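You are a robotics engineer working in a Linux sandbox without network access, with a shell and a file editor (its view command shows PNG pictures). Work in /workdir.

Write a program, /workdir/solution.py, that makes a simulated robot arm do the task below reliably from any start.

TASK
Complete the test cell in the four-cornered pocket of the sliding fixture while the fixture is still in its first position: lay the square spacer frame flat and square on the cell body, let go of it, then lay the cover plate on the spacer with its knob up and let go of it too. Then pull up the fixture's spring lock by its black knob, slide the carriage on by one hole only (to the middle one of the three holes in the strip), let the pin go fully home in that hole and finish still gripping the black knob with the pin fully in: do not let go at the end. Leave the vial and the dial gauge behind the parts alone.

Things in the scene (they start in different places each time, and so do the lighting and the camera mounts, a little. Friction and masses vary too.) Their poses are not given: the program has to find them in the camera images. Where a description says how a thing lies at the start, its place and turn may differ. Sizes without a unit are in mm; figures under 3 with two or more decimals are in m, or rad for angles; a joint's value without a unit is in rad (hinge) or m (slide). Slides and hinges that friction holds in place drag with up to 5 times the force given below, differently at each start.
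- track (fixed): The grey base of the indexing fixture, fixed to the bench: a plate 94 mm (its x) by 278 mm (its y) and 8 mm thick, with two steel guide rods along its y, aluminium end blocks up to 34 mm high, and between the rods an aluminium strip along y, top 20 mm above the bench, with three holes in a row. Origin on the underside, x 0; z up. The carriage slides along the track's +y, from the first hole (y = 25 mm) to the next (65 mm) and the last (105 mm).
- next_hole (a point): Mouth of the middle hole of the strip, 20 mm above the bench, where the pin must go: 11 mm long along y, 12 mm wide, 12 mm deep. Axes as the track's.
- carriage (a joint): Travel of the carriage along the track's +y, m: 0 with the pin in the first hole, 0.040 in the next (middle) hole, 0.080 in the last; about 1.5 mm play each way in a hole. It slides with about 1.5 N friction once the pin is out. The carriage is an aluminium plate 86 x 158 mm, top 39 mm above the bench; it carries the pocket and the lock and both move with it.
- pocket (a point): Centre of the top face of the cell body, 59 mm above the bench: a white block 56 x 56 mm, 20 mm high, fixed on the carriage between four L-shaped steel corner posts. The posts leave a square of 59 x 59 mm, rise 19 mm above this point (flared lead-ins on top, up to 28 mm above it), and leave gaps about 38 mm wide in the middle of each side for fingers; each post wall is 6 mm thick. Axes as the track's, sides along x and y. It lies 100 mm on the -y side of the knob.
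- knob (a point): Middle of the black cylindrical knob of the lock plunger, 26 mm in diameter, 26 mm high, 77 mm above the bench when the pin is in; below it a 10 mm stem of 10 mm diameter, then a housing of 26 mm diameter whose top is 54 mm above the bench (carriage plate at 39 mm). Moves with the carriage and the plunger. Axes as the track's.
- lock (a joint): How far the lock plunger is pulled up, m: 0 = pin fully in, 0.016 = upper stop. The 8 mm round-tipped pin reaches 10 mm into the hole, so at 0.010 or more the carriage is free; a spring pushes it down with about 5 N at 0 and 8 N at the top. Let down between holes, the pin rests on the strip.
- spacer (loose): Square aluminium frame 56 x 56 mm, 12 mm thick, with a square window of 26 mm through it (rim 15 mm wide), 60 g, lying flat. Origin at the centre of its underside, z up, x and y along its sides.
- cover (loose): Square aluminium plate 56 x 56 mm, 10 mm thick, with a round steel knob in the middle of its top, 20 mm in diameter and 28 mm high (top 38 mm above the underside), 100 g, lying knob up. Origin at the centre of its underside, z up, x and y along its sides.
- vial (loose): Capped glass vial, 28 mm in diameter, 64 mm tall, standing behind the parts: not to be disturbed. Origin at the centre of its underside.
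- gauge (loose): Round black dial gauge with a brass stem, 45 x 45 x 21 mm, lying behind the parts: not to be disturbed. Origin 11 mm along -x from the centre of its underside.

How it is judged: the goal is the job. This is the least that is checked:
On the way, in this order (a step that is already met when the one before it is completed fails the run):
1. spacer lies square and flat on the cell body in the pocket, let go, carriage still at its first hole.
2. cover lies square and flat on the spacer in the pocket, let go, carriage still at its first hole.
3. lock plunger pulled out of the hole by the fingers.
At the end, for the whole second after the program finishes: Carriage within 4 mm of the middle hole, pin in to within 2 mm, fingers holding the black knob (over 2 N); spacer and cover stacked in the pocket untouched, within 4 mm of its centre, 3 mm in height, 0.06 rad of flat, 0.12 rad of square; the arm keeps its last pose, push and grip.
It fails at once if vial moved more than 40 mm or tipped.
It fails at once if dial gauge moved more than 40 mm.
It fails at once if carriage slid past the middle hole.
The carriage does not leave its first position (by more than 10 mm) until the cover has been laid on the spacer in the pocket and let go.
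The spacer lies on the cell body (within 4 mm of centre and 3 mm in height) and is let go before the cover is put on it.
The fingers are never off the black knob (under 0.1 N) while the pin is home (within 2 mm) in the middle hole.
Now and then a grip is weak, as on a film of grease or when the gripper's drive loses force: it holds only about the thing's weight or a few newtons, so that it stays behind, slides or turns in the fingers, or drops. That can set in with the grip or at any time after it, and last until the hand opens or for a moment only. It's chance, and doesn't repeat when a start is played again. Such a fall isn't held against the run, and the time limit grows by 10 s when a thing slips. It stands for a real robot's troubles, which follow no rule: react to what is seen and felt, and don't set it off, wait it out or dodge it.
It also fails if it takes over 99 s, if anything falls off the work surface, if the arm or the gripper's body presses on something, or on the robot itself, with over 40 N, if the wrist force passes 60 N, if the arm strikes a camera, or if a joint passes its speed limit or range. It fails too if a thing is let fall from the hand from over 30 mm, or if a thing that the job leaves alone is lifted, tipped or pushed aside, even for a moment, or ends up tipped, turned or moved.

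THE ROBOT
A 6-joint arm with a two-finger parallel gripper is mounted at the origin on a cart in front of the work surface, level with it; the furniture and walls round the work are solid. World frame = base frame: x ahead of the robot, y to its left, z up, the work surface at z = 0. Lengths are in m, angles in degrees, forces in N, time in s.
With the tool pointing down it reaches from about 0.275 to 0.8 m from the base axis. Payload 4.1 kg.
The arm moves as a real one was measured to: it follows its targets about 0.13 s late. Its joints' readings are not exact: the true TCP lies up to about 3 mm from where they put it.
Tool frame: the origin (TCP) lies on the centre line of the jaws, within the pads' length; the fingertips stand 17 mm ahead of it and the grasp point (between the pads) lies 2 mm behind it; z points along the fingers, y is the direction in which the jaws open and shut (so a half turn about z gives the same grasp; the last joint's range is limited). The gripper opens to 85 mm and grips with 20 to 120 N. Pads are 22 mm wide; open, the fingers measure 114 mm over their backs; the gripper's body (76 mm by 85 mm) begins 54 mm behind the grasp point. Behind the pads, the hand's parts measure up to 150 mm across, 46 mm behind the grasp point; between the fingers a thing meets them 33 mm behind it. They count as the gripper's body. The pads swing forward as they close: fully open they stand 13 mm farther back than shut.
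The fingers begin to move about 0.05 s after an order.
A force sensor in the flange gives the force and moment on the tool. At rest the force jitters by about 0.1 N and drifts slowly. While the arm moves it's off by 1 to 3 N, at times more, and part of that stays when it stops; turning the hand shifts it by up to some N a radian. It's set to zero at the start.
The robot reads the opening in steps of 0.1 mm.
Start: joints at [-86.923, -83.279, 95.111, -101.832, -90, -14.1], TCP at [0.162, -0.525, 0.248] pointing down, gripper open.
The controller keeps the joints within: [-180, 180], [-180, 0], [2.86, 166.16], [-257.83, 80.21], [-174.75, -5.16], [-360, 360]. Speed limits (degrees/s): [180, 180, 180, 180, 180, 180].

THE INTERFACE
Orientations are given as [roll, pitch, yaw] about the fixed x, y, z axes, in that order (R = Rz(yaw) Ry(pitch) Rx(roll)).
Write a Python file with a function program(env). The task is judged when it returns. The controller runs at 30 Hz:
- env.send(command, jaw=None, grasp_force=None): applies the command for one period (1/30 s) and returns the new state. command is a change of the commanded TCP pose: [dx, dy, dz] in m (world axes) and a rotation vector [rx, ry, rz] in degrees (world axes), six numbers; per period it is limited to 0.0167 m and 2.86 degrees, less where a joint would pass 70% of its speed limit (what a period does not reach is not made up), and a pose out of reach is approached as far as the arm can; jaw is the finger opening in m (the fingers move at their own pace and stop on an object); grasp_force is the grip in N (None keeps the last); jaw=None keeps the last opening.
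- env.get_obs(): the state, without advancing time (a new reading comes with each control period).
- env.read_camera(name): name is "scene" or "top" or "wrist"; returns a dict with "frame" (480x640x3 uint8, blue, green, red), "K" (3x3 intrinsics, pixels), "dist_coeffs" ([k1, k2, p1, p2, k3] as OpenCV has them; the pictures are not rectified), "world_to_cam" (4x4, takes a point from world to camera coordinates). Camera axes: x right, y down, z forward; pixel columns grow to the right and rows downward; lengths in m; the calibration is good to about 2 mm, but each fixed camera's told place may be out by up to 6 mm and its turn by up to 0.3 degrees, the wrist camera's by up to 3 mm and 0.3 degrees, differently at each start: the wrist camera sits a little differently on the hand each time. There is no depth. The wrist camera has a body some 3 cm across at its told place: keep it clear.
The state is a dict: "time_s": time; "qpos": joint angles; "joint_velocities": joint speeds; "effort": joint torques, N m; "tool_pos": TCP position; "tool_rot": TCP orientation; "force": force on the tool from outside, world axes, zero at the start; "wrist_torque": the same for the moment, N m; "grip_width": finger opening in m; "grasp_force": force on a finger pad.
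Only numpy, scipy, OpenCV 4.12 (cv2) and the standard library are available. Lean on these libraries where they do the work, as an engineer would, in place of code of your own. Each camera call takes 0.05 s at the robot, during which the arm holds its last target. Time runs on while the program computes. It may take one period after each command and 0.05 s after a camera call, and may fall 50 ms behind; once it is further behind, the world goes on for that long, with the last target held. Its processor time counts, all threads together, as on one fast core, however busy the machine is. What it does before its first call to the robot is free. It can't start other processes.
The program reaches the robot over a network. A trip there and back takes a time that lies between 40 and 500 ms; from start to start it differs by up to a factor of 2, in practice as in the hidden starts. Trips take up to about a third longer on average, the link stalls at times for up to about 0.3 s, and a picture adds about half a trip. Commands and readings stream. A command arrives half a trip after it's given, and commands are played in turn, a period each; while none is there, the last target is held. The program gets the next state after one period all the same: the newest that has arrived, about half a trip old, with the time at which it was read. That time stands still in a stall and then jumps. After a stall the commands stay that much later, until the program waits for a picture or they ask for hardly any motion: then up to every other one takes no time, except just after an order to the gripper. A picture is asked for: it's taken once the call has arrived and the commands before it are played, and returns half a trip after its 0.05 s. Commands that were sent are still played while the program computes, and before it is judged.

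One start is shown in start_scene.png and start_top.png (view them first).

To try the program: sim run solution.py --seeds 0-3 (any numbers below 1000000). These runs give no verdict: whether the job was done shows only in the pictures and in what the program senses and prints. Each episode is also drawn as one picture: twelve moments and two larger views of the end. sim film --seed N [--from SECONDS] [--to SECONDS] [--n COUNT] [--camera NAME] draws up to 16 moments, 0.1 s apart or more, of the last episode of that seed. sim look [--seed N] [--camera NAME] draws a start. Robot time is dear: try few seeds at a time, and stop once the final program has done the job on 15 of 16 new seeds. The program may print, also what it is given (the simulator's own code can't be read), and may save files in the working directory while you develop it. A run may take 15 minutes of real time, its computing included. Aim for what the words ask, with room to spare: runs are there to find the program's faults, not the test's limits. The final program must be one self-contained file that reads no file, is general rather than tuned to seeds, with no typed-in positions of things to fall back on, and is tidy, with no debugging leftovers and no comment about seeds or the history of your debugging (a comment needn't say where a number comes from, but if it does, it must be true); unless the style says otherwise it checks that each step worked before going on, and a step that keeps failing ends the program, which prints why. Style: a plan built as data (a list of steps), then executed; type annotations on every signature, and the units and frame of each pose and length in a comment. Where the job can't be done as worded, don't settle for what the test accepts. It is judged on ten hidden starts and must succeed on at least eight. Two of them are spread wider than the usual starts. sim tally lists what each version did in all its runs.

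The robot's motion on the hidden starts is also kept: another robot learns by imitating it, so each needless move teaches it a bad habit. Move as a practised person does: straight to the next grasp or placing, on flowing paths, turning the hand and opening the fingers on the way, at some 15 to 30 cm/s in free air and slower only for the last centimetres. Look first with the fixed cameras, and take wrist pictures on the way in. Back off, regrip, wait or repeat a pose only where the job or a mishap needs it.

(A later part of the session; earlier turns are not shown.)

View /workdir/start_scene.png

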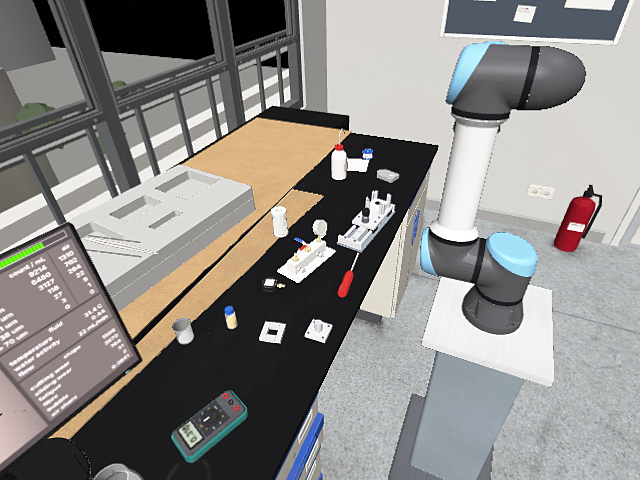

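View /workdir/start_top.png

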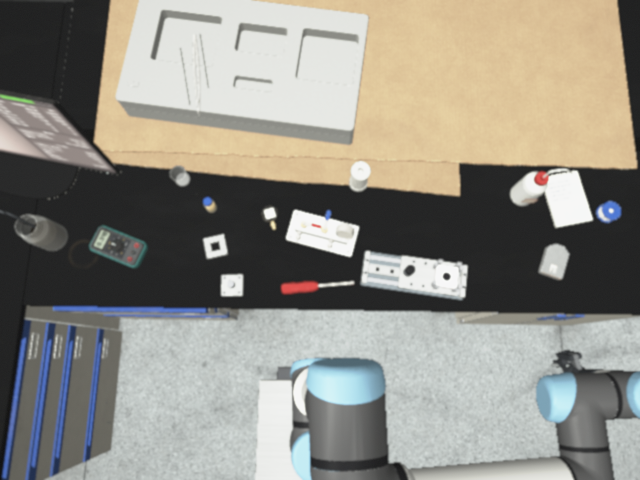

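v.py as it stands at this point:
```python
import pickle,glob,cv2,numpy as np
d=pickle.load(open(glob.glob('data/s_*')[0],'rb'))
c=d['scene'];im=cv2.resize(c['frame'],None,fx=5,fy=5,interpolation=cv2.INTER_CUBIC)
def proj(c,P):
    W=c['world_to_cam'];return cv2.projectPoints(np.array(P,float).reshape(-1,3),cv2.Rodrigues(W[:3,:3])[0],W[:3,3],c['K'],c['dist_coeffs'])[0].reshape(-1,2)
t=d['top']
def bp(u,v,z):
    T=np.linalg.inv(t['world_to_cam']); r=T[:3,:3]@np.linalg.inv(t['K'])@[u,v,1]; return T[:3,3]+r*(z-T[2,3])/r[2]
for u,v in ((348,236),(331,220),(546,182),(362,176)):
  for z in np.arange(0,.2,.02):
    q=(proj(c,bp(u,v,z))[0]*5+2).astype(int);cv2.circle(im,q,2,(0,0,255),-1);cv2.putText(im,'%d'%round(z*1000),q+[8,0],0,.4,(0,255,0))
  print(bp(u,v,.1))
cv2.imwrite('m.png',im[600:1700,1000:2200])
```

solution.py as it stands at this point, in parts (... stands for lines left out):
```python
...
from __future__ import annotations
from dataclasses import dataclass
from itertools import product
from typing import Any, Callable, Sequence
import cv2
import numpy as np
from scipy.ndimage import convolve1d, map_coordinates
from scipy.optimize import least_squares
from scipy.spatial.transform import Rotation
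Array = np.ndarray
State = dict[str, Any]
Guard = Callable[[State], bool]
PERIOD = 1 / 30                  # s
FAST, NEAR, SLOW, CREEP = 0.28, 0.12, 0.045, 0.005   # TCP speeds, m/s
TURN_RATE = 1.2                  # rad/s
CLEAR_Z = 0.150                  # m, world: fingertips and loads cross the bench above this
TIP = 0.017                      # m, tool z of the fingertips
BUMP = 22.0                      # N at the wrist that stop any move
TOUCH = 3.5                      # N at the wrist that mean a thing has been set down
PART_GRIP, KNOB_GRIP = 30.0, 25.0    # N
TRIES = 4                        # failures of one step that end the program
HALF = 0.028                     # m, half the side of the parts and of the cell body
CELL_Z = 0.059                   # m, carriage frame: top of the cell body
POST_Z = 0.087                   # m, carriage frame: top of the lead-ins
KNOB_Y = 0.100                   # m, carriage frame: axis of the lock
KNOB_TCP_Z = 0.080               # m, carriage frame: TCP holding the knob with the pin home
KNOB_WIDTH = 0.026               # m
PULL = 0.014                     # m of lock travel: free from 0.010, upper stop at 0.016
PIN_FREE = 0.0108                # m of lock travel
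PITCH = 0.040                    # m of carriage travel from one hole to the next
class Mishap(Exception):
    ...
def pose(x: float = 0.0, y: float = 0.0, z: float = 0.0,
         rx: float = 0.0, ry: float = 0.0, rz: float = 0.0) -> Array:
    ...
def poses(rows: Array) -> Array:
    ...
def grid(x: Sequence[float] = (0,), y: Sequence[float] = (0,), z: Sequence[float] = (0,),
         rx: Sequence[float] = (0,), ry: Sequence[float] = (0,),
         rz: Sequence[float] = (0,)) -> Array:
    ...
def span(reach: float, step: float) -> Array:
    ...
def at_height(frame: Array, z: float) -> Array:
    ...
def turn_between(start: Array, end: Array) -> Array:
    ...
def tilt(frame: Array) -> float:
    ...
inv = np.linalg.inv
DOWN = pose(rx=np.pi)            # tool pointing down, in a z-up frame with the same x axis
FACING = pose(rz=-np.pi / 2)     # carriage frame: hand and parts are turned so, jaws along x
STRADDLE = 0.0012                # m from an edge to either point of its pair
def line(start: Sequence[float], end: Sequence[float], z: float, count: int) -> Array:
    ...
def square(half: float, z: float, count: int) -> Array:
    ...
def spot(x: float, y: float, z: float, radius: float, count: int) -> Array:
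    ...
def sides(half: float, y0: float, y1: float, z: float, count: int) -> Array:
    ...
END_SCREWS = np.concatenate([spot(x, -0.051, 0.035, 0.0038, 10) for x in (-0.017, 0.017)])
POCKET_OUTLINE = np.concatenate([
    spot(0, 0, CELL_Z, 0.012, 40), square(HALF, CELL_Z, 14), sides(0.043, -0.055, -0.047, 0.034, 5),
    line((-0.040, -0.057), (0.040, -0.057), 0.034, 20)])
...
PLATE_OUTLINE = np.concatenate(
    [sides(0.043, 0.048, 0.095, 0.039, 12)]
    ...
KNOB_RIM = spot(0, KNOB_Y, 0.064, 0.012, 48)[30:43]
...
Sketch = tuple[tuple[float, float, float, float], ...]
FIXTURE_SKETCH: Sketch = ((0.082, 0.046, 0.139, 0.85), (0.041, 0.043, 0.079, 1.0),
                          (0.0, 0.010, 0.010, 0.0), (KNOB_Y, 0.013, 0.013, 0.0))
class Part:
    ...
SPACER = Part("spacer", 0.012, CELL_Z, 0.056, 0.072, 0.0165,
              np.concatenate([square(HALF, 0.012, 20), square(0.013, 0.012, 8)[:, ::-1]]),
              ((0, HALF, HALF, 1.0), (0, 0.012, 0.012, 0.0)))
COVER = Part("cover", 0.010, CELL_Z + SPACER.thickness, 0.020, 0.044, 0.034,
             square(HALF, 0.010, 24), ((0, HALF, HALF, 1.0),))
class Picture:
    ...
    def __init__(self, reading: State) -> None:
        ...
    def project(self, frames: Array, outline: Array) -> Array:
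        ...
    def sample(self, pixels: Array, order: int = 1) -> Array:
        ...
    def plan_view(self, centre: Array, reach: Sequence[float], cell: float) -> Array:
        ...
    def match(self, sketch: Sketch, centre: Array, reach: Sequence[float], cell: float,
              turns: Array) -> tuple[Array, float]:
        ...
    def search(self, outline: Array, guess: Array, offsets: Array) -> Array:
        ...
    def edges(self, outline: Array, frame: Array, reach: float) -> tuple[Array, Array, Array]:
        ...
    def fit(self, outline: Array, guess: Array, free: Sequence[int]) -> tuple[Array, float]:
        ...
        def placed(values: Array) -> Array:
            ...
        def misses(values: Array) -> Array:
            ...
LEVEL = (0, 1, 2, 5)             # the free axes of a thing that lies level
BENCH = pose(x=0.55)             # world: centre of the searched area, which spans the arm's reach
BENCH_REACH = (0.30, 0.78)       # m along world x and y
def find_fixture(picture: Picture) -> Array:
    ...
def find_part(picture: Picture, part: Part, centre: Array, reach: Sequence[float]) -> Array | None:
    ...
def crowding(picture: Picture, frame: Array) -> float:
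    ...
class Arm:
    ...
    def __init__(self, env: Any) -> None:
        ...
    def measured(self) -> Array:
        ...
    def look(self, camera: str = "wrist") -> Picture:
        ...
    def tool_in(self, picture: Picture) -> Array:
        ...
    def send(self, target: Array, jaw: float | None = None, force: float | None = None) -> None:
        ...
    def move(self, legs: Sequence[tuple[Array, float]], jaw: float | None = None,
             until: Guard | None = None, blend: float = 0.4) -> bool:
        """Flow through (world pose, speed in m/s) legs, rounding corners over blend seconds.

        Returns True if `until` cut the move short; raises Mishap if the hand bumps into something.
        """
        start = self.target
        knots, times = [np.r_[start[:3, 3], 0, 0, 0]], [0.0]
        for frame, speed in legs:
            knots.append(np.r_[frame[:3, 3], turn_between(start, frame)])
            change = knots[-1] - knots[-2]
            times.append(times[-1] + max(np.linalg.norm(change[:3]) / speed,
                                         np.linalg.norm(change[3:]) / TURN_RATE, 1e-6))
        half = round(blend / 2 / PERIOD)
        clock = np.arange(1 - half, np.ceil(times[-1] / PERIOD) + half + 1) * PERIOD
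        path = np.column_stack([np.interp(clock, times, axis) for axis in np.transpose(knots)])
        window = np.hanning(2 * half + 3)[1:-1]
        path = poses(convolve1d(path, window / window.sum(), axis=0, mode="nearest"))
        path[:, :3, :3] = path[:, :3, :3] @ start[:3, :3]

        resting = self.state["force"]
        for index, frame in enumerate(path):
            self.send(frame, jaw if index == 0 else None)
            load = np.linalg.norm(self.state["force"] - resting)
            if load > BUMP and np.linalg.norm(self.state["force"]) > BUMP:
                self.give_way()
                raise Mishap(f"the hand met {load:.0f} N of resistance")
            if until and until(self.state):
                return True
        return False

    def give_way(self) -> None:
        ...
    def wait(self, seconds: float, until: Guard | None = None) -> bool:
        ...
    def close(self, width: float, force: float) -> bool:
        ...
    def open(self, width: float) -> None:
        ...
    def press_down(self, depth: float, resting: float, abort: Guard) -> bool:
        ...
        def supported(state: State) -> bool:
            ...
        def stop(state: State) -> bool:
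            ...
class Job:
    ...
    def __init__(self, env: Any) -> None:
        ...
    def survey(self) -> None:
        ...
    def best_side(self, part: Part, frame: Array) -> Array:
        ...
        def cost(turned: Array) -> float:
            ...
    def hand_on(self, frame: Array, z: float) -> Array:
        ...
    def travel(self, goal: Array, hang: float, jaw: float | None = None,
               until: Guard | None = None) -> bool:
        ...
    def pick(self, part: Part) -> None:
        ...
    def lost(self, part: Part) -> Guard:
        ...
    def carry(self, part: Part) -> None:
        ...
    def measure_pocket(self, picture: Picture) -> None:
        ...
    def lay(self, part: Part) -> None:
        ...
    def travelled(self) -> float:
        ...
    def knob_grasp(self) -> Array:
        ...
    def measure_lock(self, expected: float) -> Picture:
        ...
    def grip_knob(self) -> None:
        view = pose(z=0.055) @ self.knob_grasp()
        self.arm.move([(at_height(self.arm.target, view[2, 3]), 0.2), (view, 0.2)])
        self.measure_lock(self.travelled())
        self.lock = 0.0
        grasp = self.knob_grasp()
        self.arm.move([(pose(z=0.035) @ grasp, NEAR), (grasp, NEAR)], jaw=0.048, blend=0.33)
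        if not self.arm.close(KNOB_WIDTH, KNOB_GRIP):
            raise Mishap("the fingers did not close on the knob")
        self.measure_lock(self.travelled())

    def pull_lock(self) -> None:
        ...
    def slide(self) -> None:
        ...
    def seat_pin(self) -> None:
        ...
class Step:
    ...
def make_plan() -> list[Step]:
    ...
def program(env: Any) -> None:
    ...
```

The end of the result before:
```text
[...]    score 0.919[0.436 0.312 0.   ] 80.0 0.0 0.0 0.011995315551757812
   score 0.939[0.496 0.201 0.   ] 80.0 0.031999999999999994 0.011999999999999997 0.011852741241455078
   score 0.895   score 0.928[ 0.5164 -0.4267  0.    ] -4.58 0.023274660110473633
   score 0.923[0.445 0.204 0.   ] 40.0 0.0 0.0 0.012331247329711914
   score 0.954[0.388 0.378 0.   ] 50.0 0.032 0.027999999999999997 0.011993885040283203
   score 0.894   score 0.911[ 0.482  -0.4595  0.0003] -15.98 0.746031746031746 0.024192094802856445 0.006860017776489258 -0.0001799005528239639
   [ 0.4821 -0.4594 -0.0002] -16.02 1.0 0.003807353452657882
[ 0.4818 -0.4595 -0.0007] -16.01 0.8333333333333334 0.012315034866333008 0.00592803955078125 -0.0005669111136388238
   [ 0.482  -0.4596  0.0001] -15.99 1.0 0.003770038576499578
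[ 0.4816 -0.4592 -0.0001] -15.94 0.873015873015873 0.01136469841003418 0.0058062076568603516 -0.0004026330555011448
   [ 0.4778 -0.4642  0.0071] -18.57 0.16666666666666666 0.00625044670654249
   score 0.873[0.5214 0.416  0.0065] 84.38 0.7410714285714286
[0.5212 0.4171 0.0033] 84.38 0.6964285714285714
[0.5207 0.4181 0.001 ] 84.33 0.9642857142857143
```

```bash
cd /workdir; cat > dev.py <<'E'
import sys,pickle,time,os,importlib.util,numpy as np,traceback
spec=importlib.util.spec_from_file_location('sol','/workdir/solution.py');S=importlib.util.module_from_spec(spec);sys.modules['sol']=S;spec.loader.exec_module(S)
FAULT=None
class Rec:
    def __init__(s,env): s.env=env;s.log=[];s.pics=[];s.P=env.get_obs()['tool_pos'].copy();s.hook=None
    def get_obs(s): return s.env.get_obs()
    def read_camera(s,n):
        c=s.env.read_camera(n);c['name']=n;c['i']=len(s.log);c['obs']=s.env.get_obs();s.pics.append(c);return c
    def send(s,c,jaw=None,grasp_force=None):
        if s.hook: c,jaw,grasp_force=s.hook(s,c,jaw,grasp_force)
        s.P=s.P+c[:3];o=s.env.send(c,jaw=jaw,grasp_force=grasp_force);s.log.append((s.P,jaw,o));return o
of=S.Picture.fit
FITS=[]
def program(env):
    r=Rec(env);r.hook=FAULT
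    def fit(self,outline,guess,free):
        T,s=of(self,outline,guess,free);FITS.append((len(r.pics)-1,outline,T,s));return T,s
    S.Picture.fit=fit
    try: S.program(r)
    except Exception: traceback.print_exc(file=sys.stdout)
    n='data/r_%d.pkl'%(time.time()*1000%1e9);print(n);pickle.dump((r.log,r.pics,FITS),open(n,'wb'))
E
cat > show.py <<'E'
import pickle,sys,glob,os,cv2,numpy as np
from solution import *
f=sys.argv[1] if len(sys.argv)>1 else max(glob.glob('data/r_*'),key=os.path.getmtime)
log,pics,fits=pickle.load(open(f,'rb'));I=[]
for k,c in enumerate(pics):
    if k<2: continue
    P=Picture(c);im=cv2.resize(P.colour,None,fx=1.5,fy=1.5);n=0
    for j,o,T,s in fits:
        if j==k:
            for q in P.project(T,o).mean(1): cv2.circle(im,((q+.5)*1.5*16-8).astype(int),14,[(0,0,255),(0,255,0),(255,100,0)][n%3],-1,cv2.LINE_AA,4)
            n+=1;cv2.putText(im,'%.2f %s %.1f'%(s,(T[:3,3]*1000).round(1),np.degrees(np.arctan2(T[1,0],T[0,0]))),(245,40+18*n),0,.5,(0,255,255))
    cv2.putText(im,'%d t=%.1f'%(k,c['obs']['time_s']),(245,40),0,.6,(0,255,255));I.append(im[20:660,240:720])
while len(I)%4: I.append(I[0]*0)
cv2.imwrite('m.png',np.vstack([np.hstack(I[i:i+4]) for i in range(0,len(I),4)]))
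try:
    import matplotlib;matplotlib.use('Agg');import matplotlib.pyplot as pl
    t=[o['time_s'] for _,_,o in log];fig,a=pl.subplots(4,figsize=(18,11),sharex=True)
    X=np.array([o['tool_pos'] for _,_,o in log])
    a[0].plot(t,X[:,2]);a[1].plot(t,[o['force'] for _,_,o in log]);a[2].plot(t,[(o['grip_width']*1000,o['grasp_force']) for _,_,o in log]);a[3].plot(t[1:],np.linalg.norm(np.diff(X,axis=0),axis=1)/np.maximum(np.diff(t),.02))
    [x.grid() for x in a];pl.tight_layout();pl.savefig('g.png')
except ImportError: print('no mpl')
E
sim run dev.py --seeds 0; python3 show.py
```

View /workdir/m.png

```text
seed 0: ran (20.17 s, 0.06 s of it while the program computed)
  peaks (forces smoothed over 0.04 s; joint_speed as a share of its limit): {'wrist_N': 12.87, 'joint_speed': 0.28}
  printed:
      0.5 s  survey the bench [0. 0. 0.] [ 0.4788 -0.4619  0.    ] -0.4619 0.0
      6.5 s  pick the spacer [-0.      0.      0.0165] [ 0.4788 -0.4619  0.    ] -0.4619 0.0
     10.9 s  carry the spacer [0.0007 0.0003 0.0163] [ 4.817e-01 -4.593e-01 -2.000e-04] 0.0005 0.0
     13.0 s  lay the spacer [0.0007 0.0003 0.0163] [ 4.817e-01 -4.593e-01 -2.000e-04] 0.0005 0.0
    pick the cover the fingers did not close on the cover
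    data/r_221303281.pkl
seed 0 drawn, picture: /workdir/pics/film_3_0.png
1 run
no mpl
```

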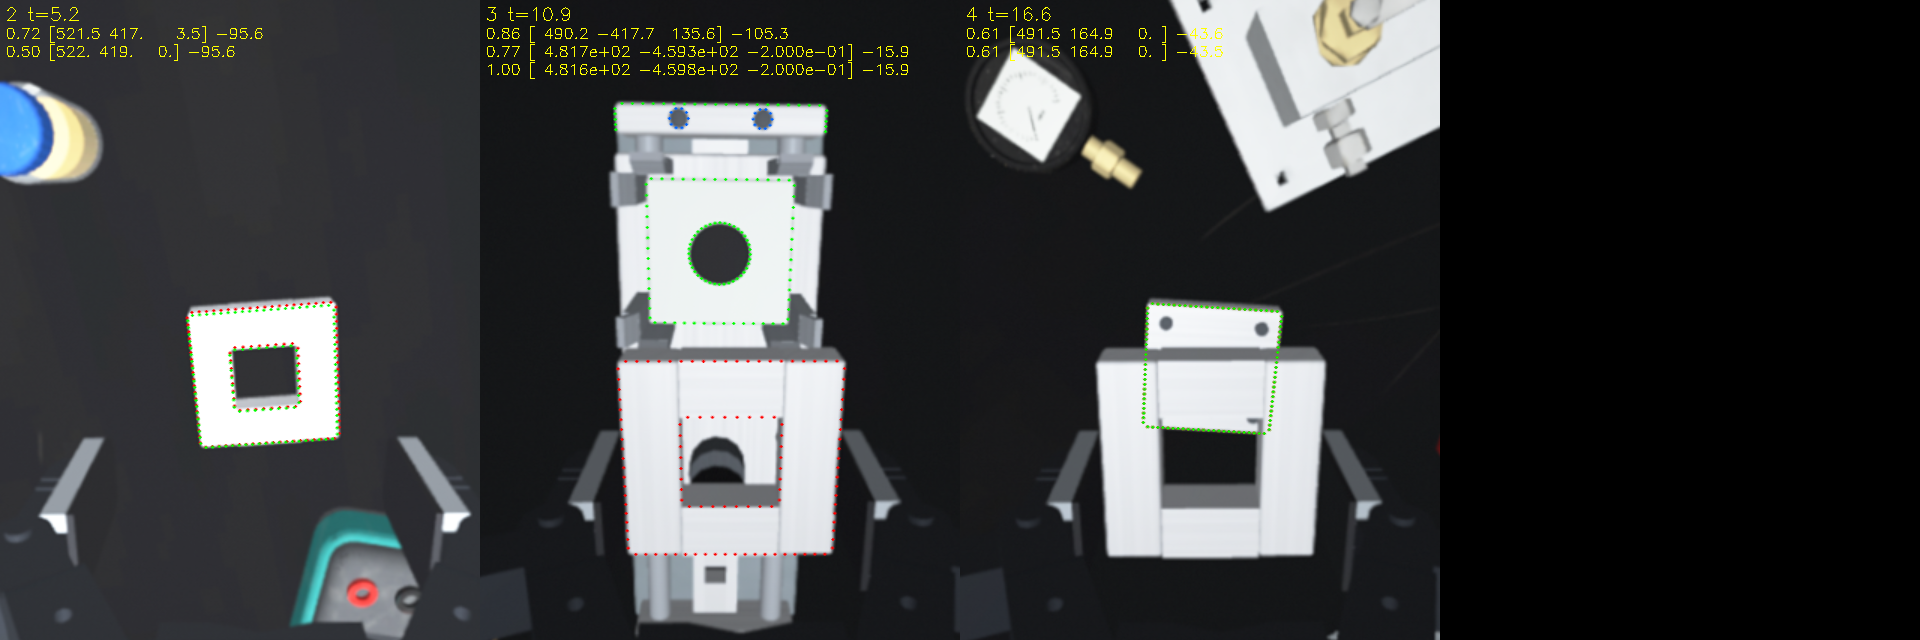

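```bash
cd /workdir; sed -i 's/jaw if index == 0 else None/jaw if index == jaw_at else None/; s/^        resting = self.state\["force"\]$/        resting = self.state["force"]\n        jaw_at = len(path) \/\/ 2/' solution.py
sed -i 's/self.arm.move(\[(at_height(self.arm.target, view\[2, 3\]), 0.2), (view, 0.2)\])/self.arm.move([(at_height(self.arm.target, view[2, 3]), 0.2), (view, 0.2)], jaw=0.05)/; s/, jaw=0.048, blend/, blend/' solution.py
python3 - <<'E'
s=open('show.py').read()
s=s[:s.index('try:\n    import mat')]+'''
t=np.array([o['time_s'] for _,_,o in log]);X=np.array([o['tool_pos'] for _,_,o in log])
G=np.full((1000,1800,3),255,'u1');tx=t/t[-1]*1750+40
rows=[(X[:,2:]*1000,0,250,50),(np.array([o['force'] for _,_,o in log]),-25,25,10),(np.array([(o['grip_width']*1000,o['grasp_force']) for _,_,o in log]),0,90,20),(np.r_[0,np.linalg.norm(np.diff(X,axis=0),axis=1)/np.maximum(np.diff(t),.02)][:,None]*100,0,40,10)]
for s_ in range(int(t[-1])+1):
    x=int(s_/t[-1]*1750+40);cv2.line(G,(x,0),(x,1000),(225,)*3);cv2.putText(G,str(s_),(x,995),0,.4,(0,0,0))
for r,(V,lo,hi,st) in enumerate(rows):
    fy=lambda v:r*245+240-(v-lo)/(hi-lo)*230
    for v in range(int(np.ceil(lo/st))*st,hi+1,st): cv2.line(G,(30,int(fy(v))),(1800,int(fy(v))),(210,)*3);cv2.putText(G,str(v),(0,int(fy(v))),0,.4,(0,0,0))
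    for j in range(V.shape[1]): cv2.polylines(G,[np.c_[tx,fy(V[:,j])].astype('i4')],False,[(0,0,220),(0,150,0),(220,0,0)][j],1,cv2.LINE_AA)
cv2.imwrite('g.png',G)
'''
s=s.replace("from solution import *","from solution import *\nnp.set_printoptions(suppress=True)")
open('show.py','w').write(s)
E
sim run dev.py --seeds 1; python3 show.py
```

View /workdir/m.png

View /workdir/g.png

```text
seed 1: ran (31.12 s, 0.06 s of it while the program computed)
  peaks (forces smoothed over 0.04 s; joint_speed as a share of its limit): {'wrist_N': 13.95, 'joint_speed': 0.24}
  printed:
      0.5 s  survey the bench [0. 0. 0.] [ 0.5363 -0.3368  0.    ] -0.3368 0.0
      6.3 s  pick the spacer [0.     0.     0.0165] [ 0.5363 -0.3368  0.    ] -0.3368 0.0
     10.2 s  carry the spacer [-0.0002 -0.0027  0.0172] [ 5.464e-01 -3.401e-01 -2.000e-04] 0.0004 0.0
     12.5 s  lay the spacer [-0.0002 -0.0027  0.0172] [ 5.464e-01 -3.401e-01 -2.000e-04] 0.0004 0.0
     17.3 s  pick the cover [ 0.     -0.0027  0.034 ] [ 5.464e-01 -3.401e-01 -2.000e-04] 0.0004 0.0
     20.8 s  carry the cover [-0.0015 -0.0028  0.0344] [ 5.464e-01 -3.401e-01 -2.000e-04] 0.0004 0.0
     22.8 s  lay the cover [-0.0015 -0.0028  0.0344] [ 5.464e-01 -3.401e-01 -2.000e-04] 0.0004 0.0
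     25.7 s  grip the knob [-0.0015 -0.0028  0.0344] [ 0.5465 -0.34   -0.001 ] 0.0005 0.0038
     26.6 s  pull the lock [-0.0015 -0.0028  0.0344] [ 0.5466 -0.34   -0.0011] 0.0005 0.0164
     28.1 s  slide [-0.0015 -0.0028  0.0344] [ 0.5363 -0.3034 -0.0011] 0.0385 0.0178
     29.7 s  seat the pin [-0.0015 -0.0028  0.0344] [ 0.536  -0.3024 -0.0011] 0.0395 0.0039
    data/r_221375520.pkl
seed 1 drawn, picture: /workdir/pics/film_4_1.png
1 run
```

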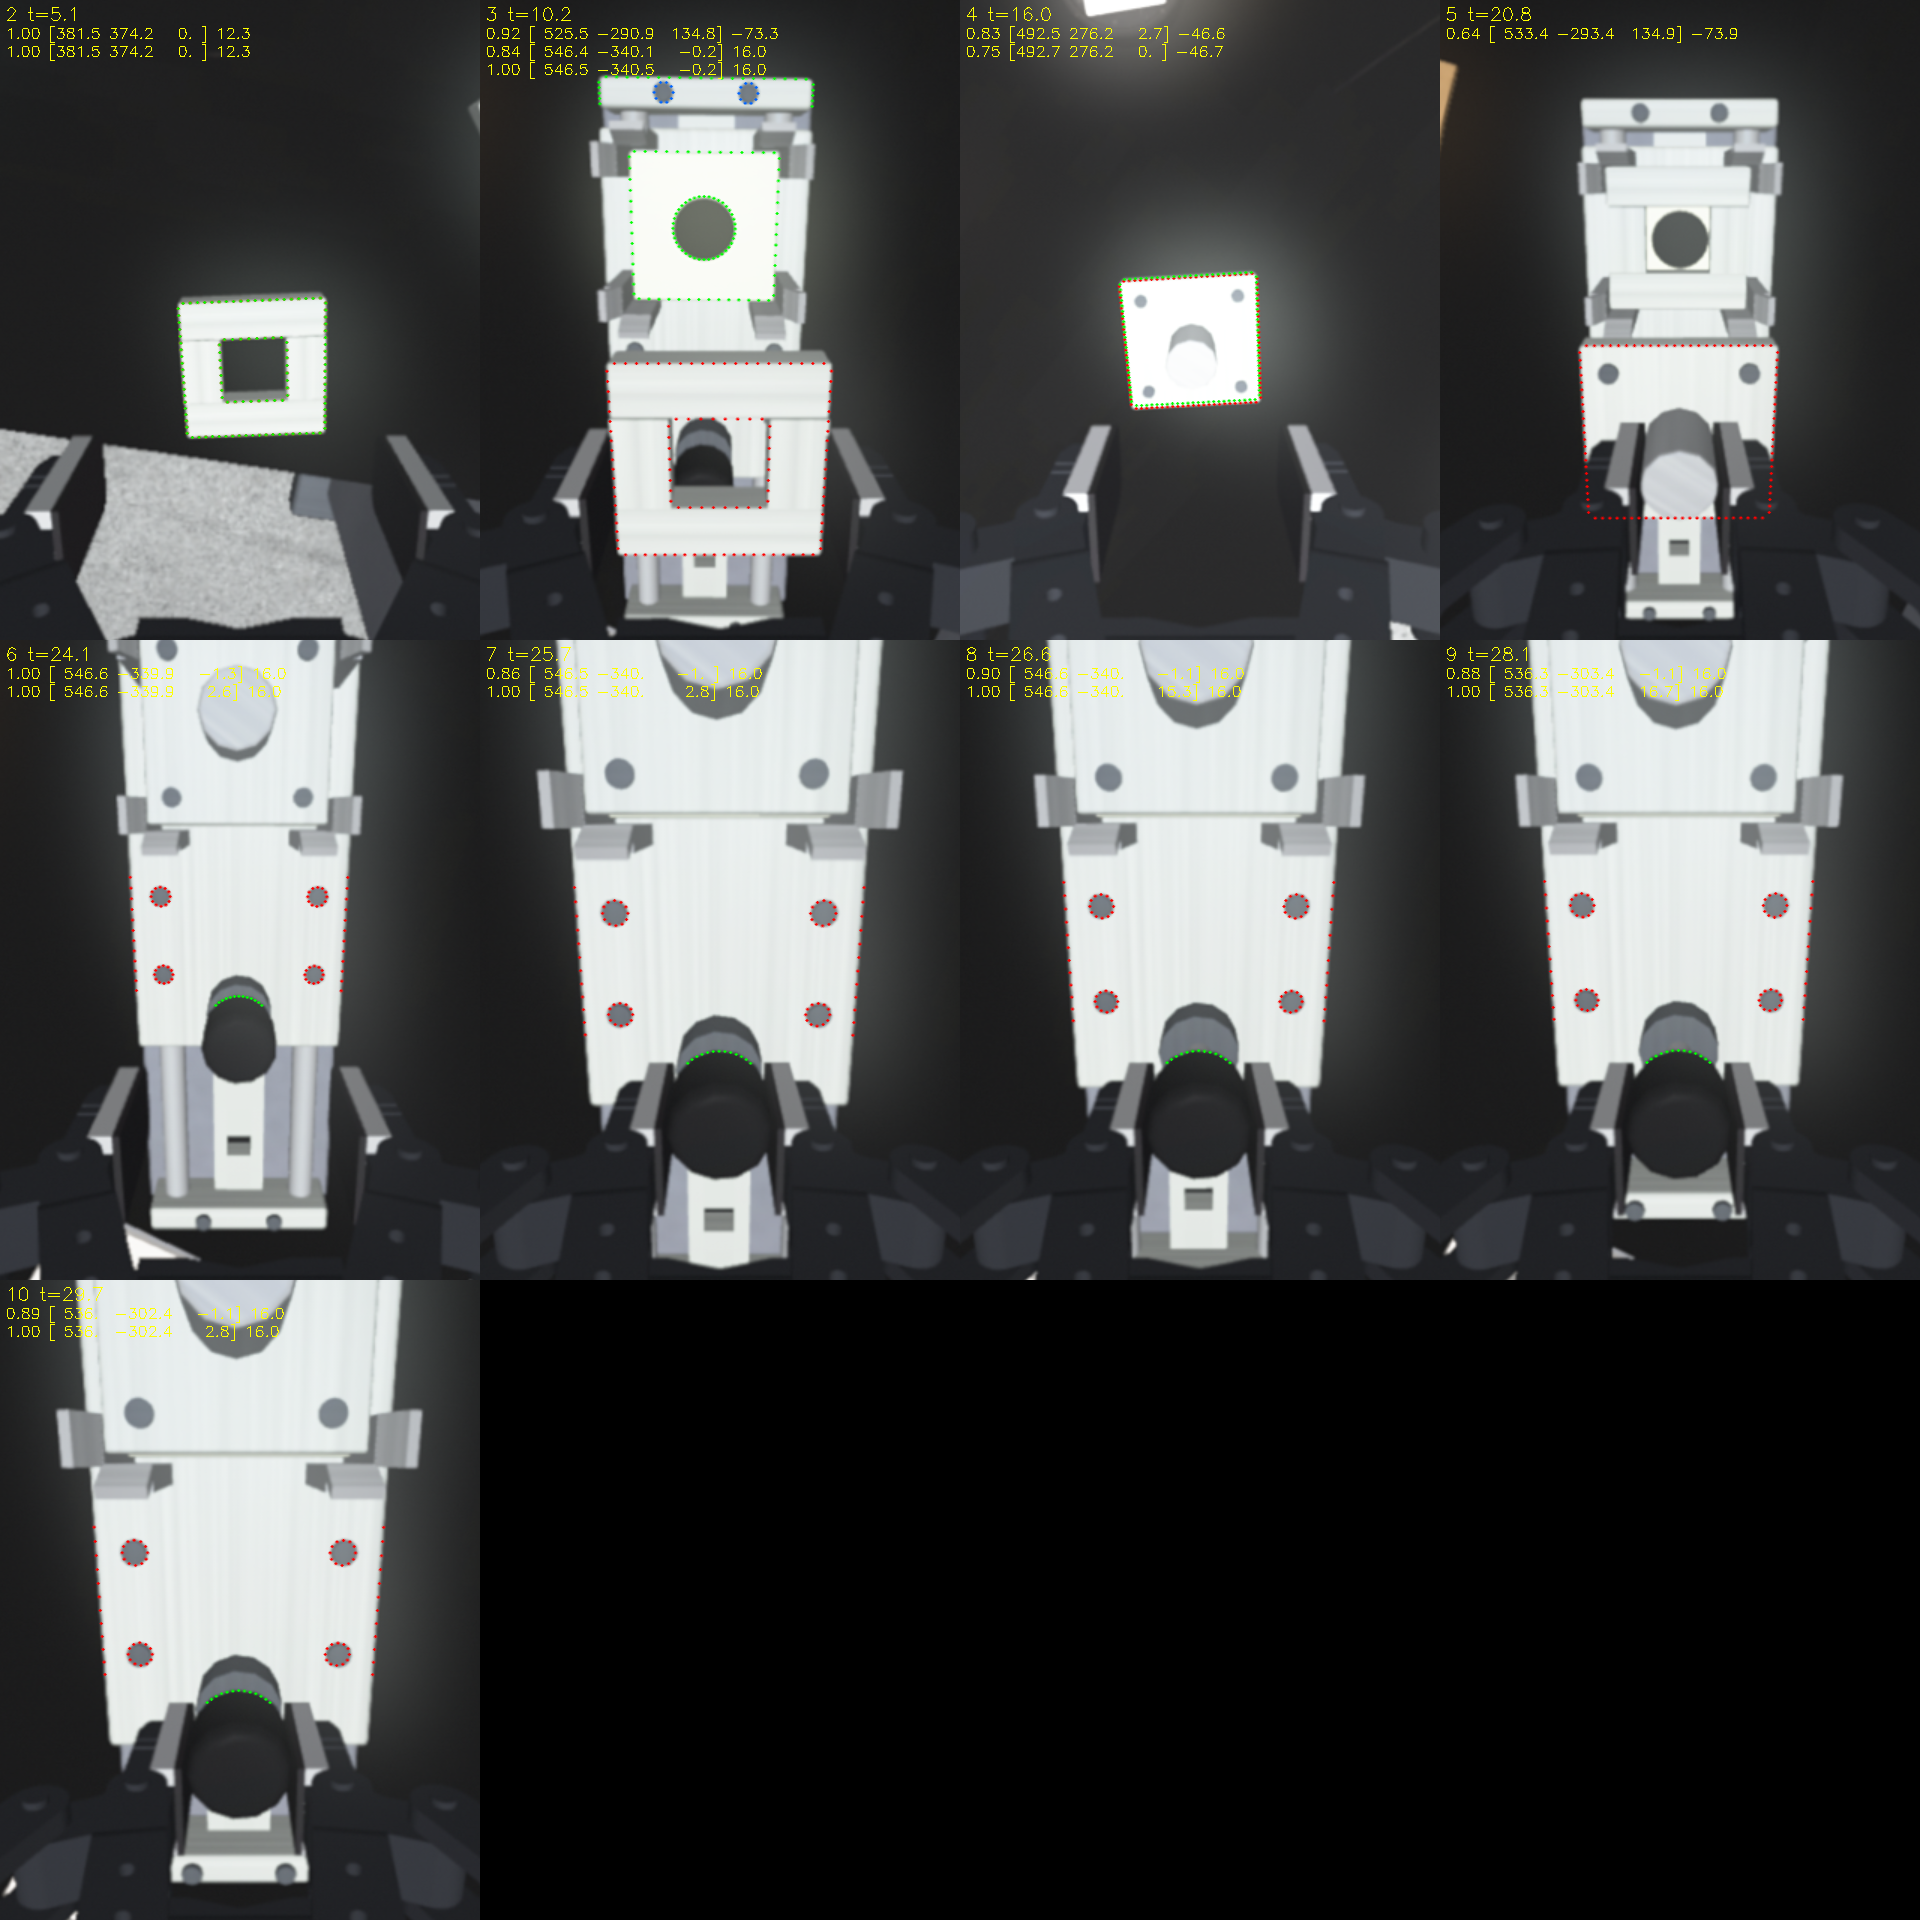

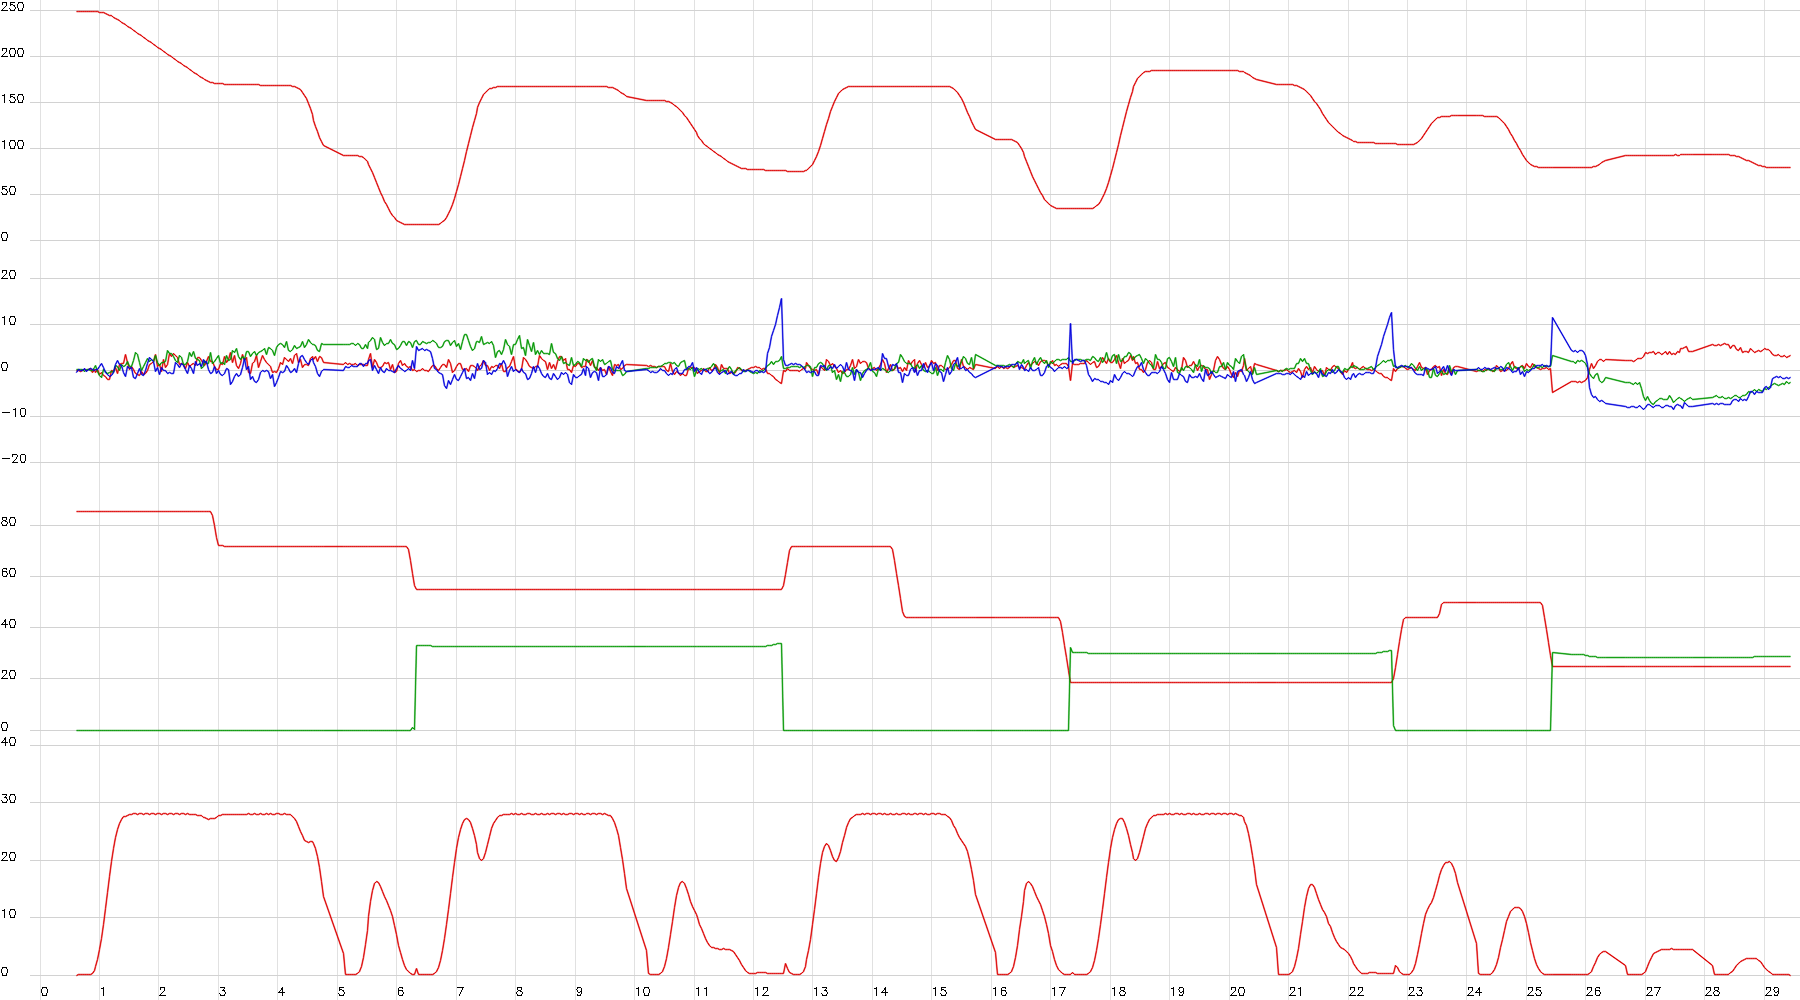

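```bash
cd /workdir; cat > v.py <<'E'
from solution import *
import pickle
log,pics,fits=pickle.load(open('data/r_221375520.pkl','rb'))
for j,o,T,s in fits:
  if j in(4,5):
    P=Picture(pics[j])
    for z in (.010,.011):
      v=P.plan_view(T@pose(z=z),(.03,.03),.0001).min(2)
      n,l,st,ce=cv2.connectedComponentsWithStats((v<(215 if j==4 else 160)).astype('u1'))
      print(j,z,[((ce[i]*.1-30).round(1),np.sqrt(st[i,4]/np.pi).round()*.1) for i in range(n) if 1000<st[i,4]<6000])
E
python3 v.py
```

```text
4 0.01 [(array([-20.4, -19.8]), np.float64(2.8000000000000003)), (array([ 19.3, -19.9]), np.float64(2.6)), (array([-20.5,  19.9]), np.float64(2.8000000000000003)), (array([19.3, 19.9]), np.float64(2.6))]
4 0.011 [(array([-20. , -19.8]), np.float64(2.8000000000000003)), (array([ 19.5, -19.8]), np.float64(2.6)), (array([-20.1,  19.8]), np.float64(2.8000000000000003)), (array([19.5, 19.8]), np.float64(2.6))]
4 0.01 [(array([-21.6, -20.2]), np.float64(2.8000000000000003)), (array([ 18.6, -20.1]), np.float64(2.7)), (array([-21.8,  20.1]), np.float64(2.8000000000000003)), (array([18.4, 20.1]), np.float64(2.7))]
4 0.011 [(array([-21.2, -20.1]), np.float64(2.8000000000000003)), (array([ 18.8, -20.1]), np.float64(2.7)), (array([-21.4,  20. ]), np.float64(2.8000000000000003)), (array([18.7, 20. ]), np.float64(2.7))]
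5 0.01 [(array([ 19.6, -20.3]), np.float64(3.0)), (array([19.6, 20.1]), np.float64(3.0))]
5 0.011 [(array([ 20. , -20.2]), np.float64(3.0)), (array([19.9, 20. ]), np.float64(3.0))]
```

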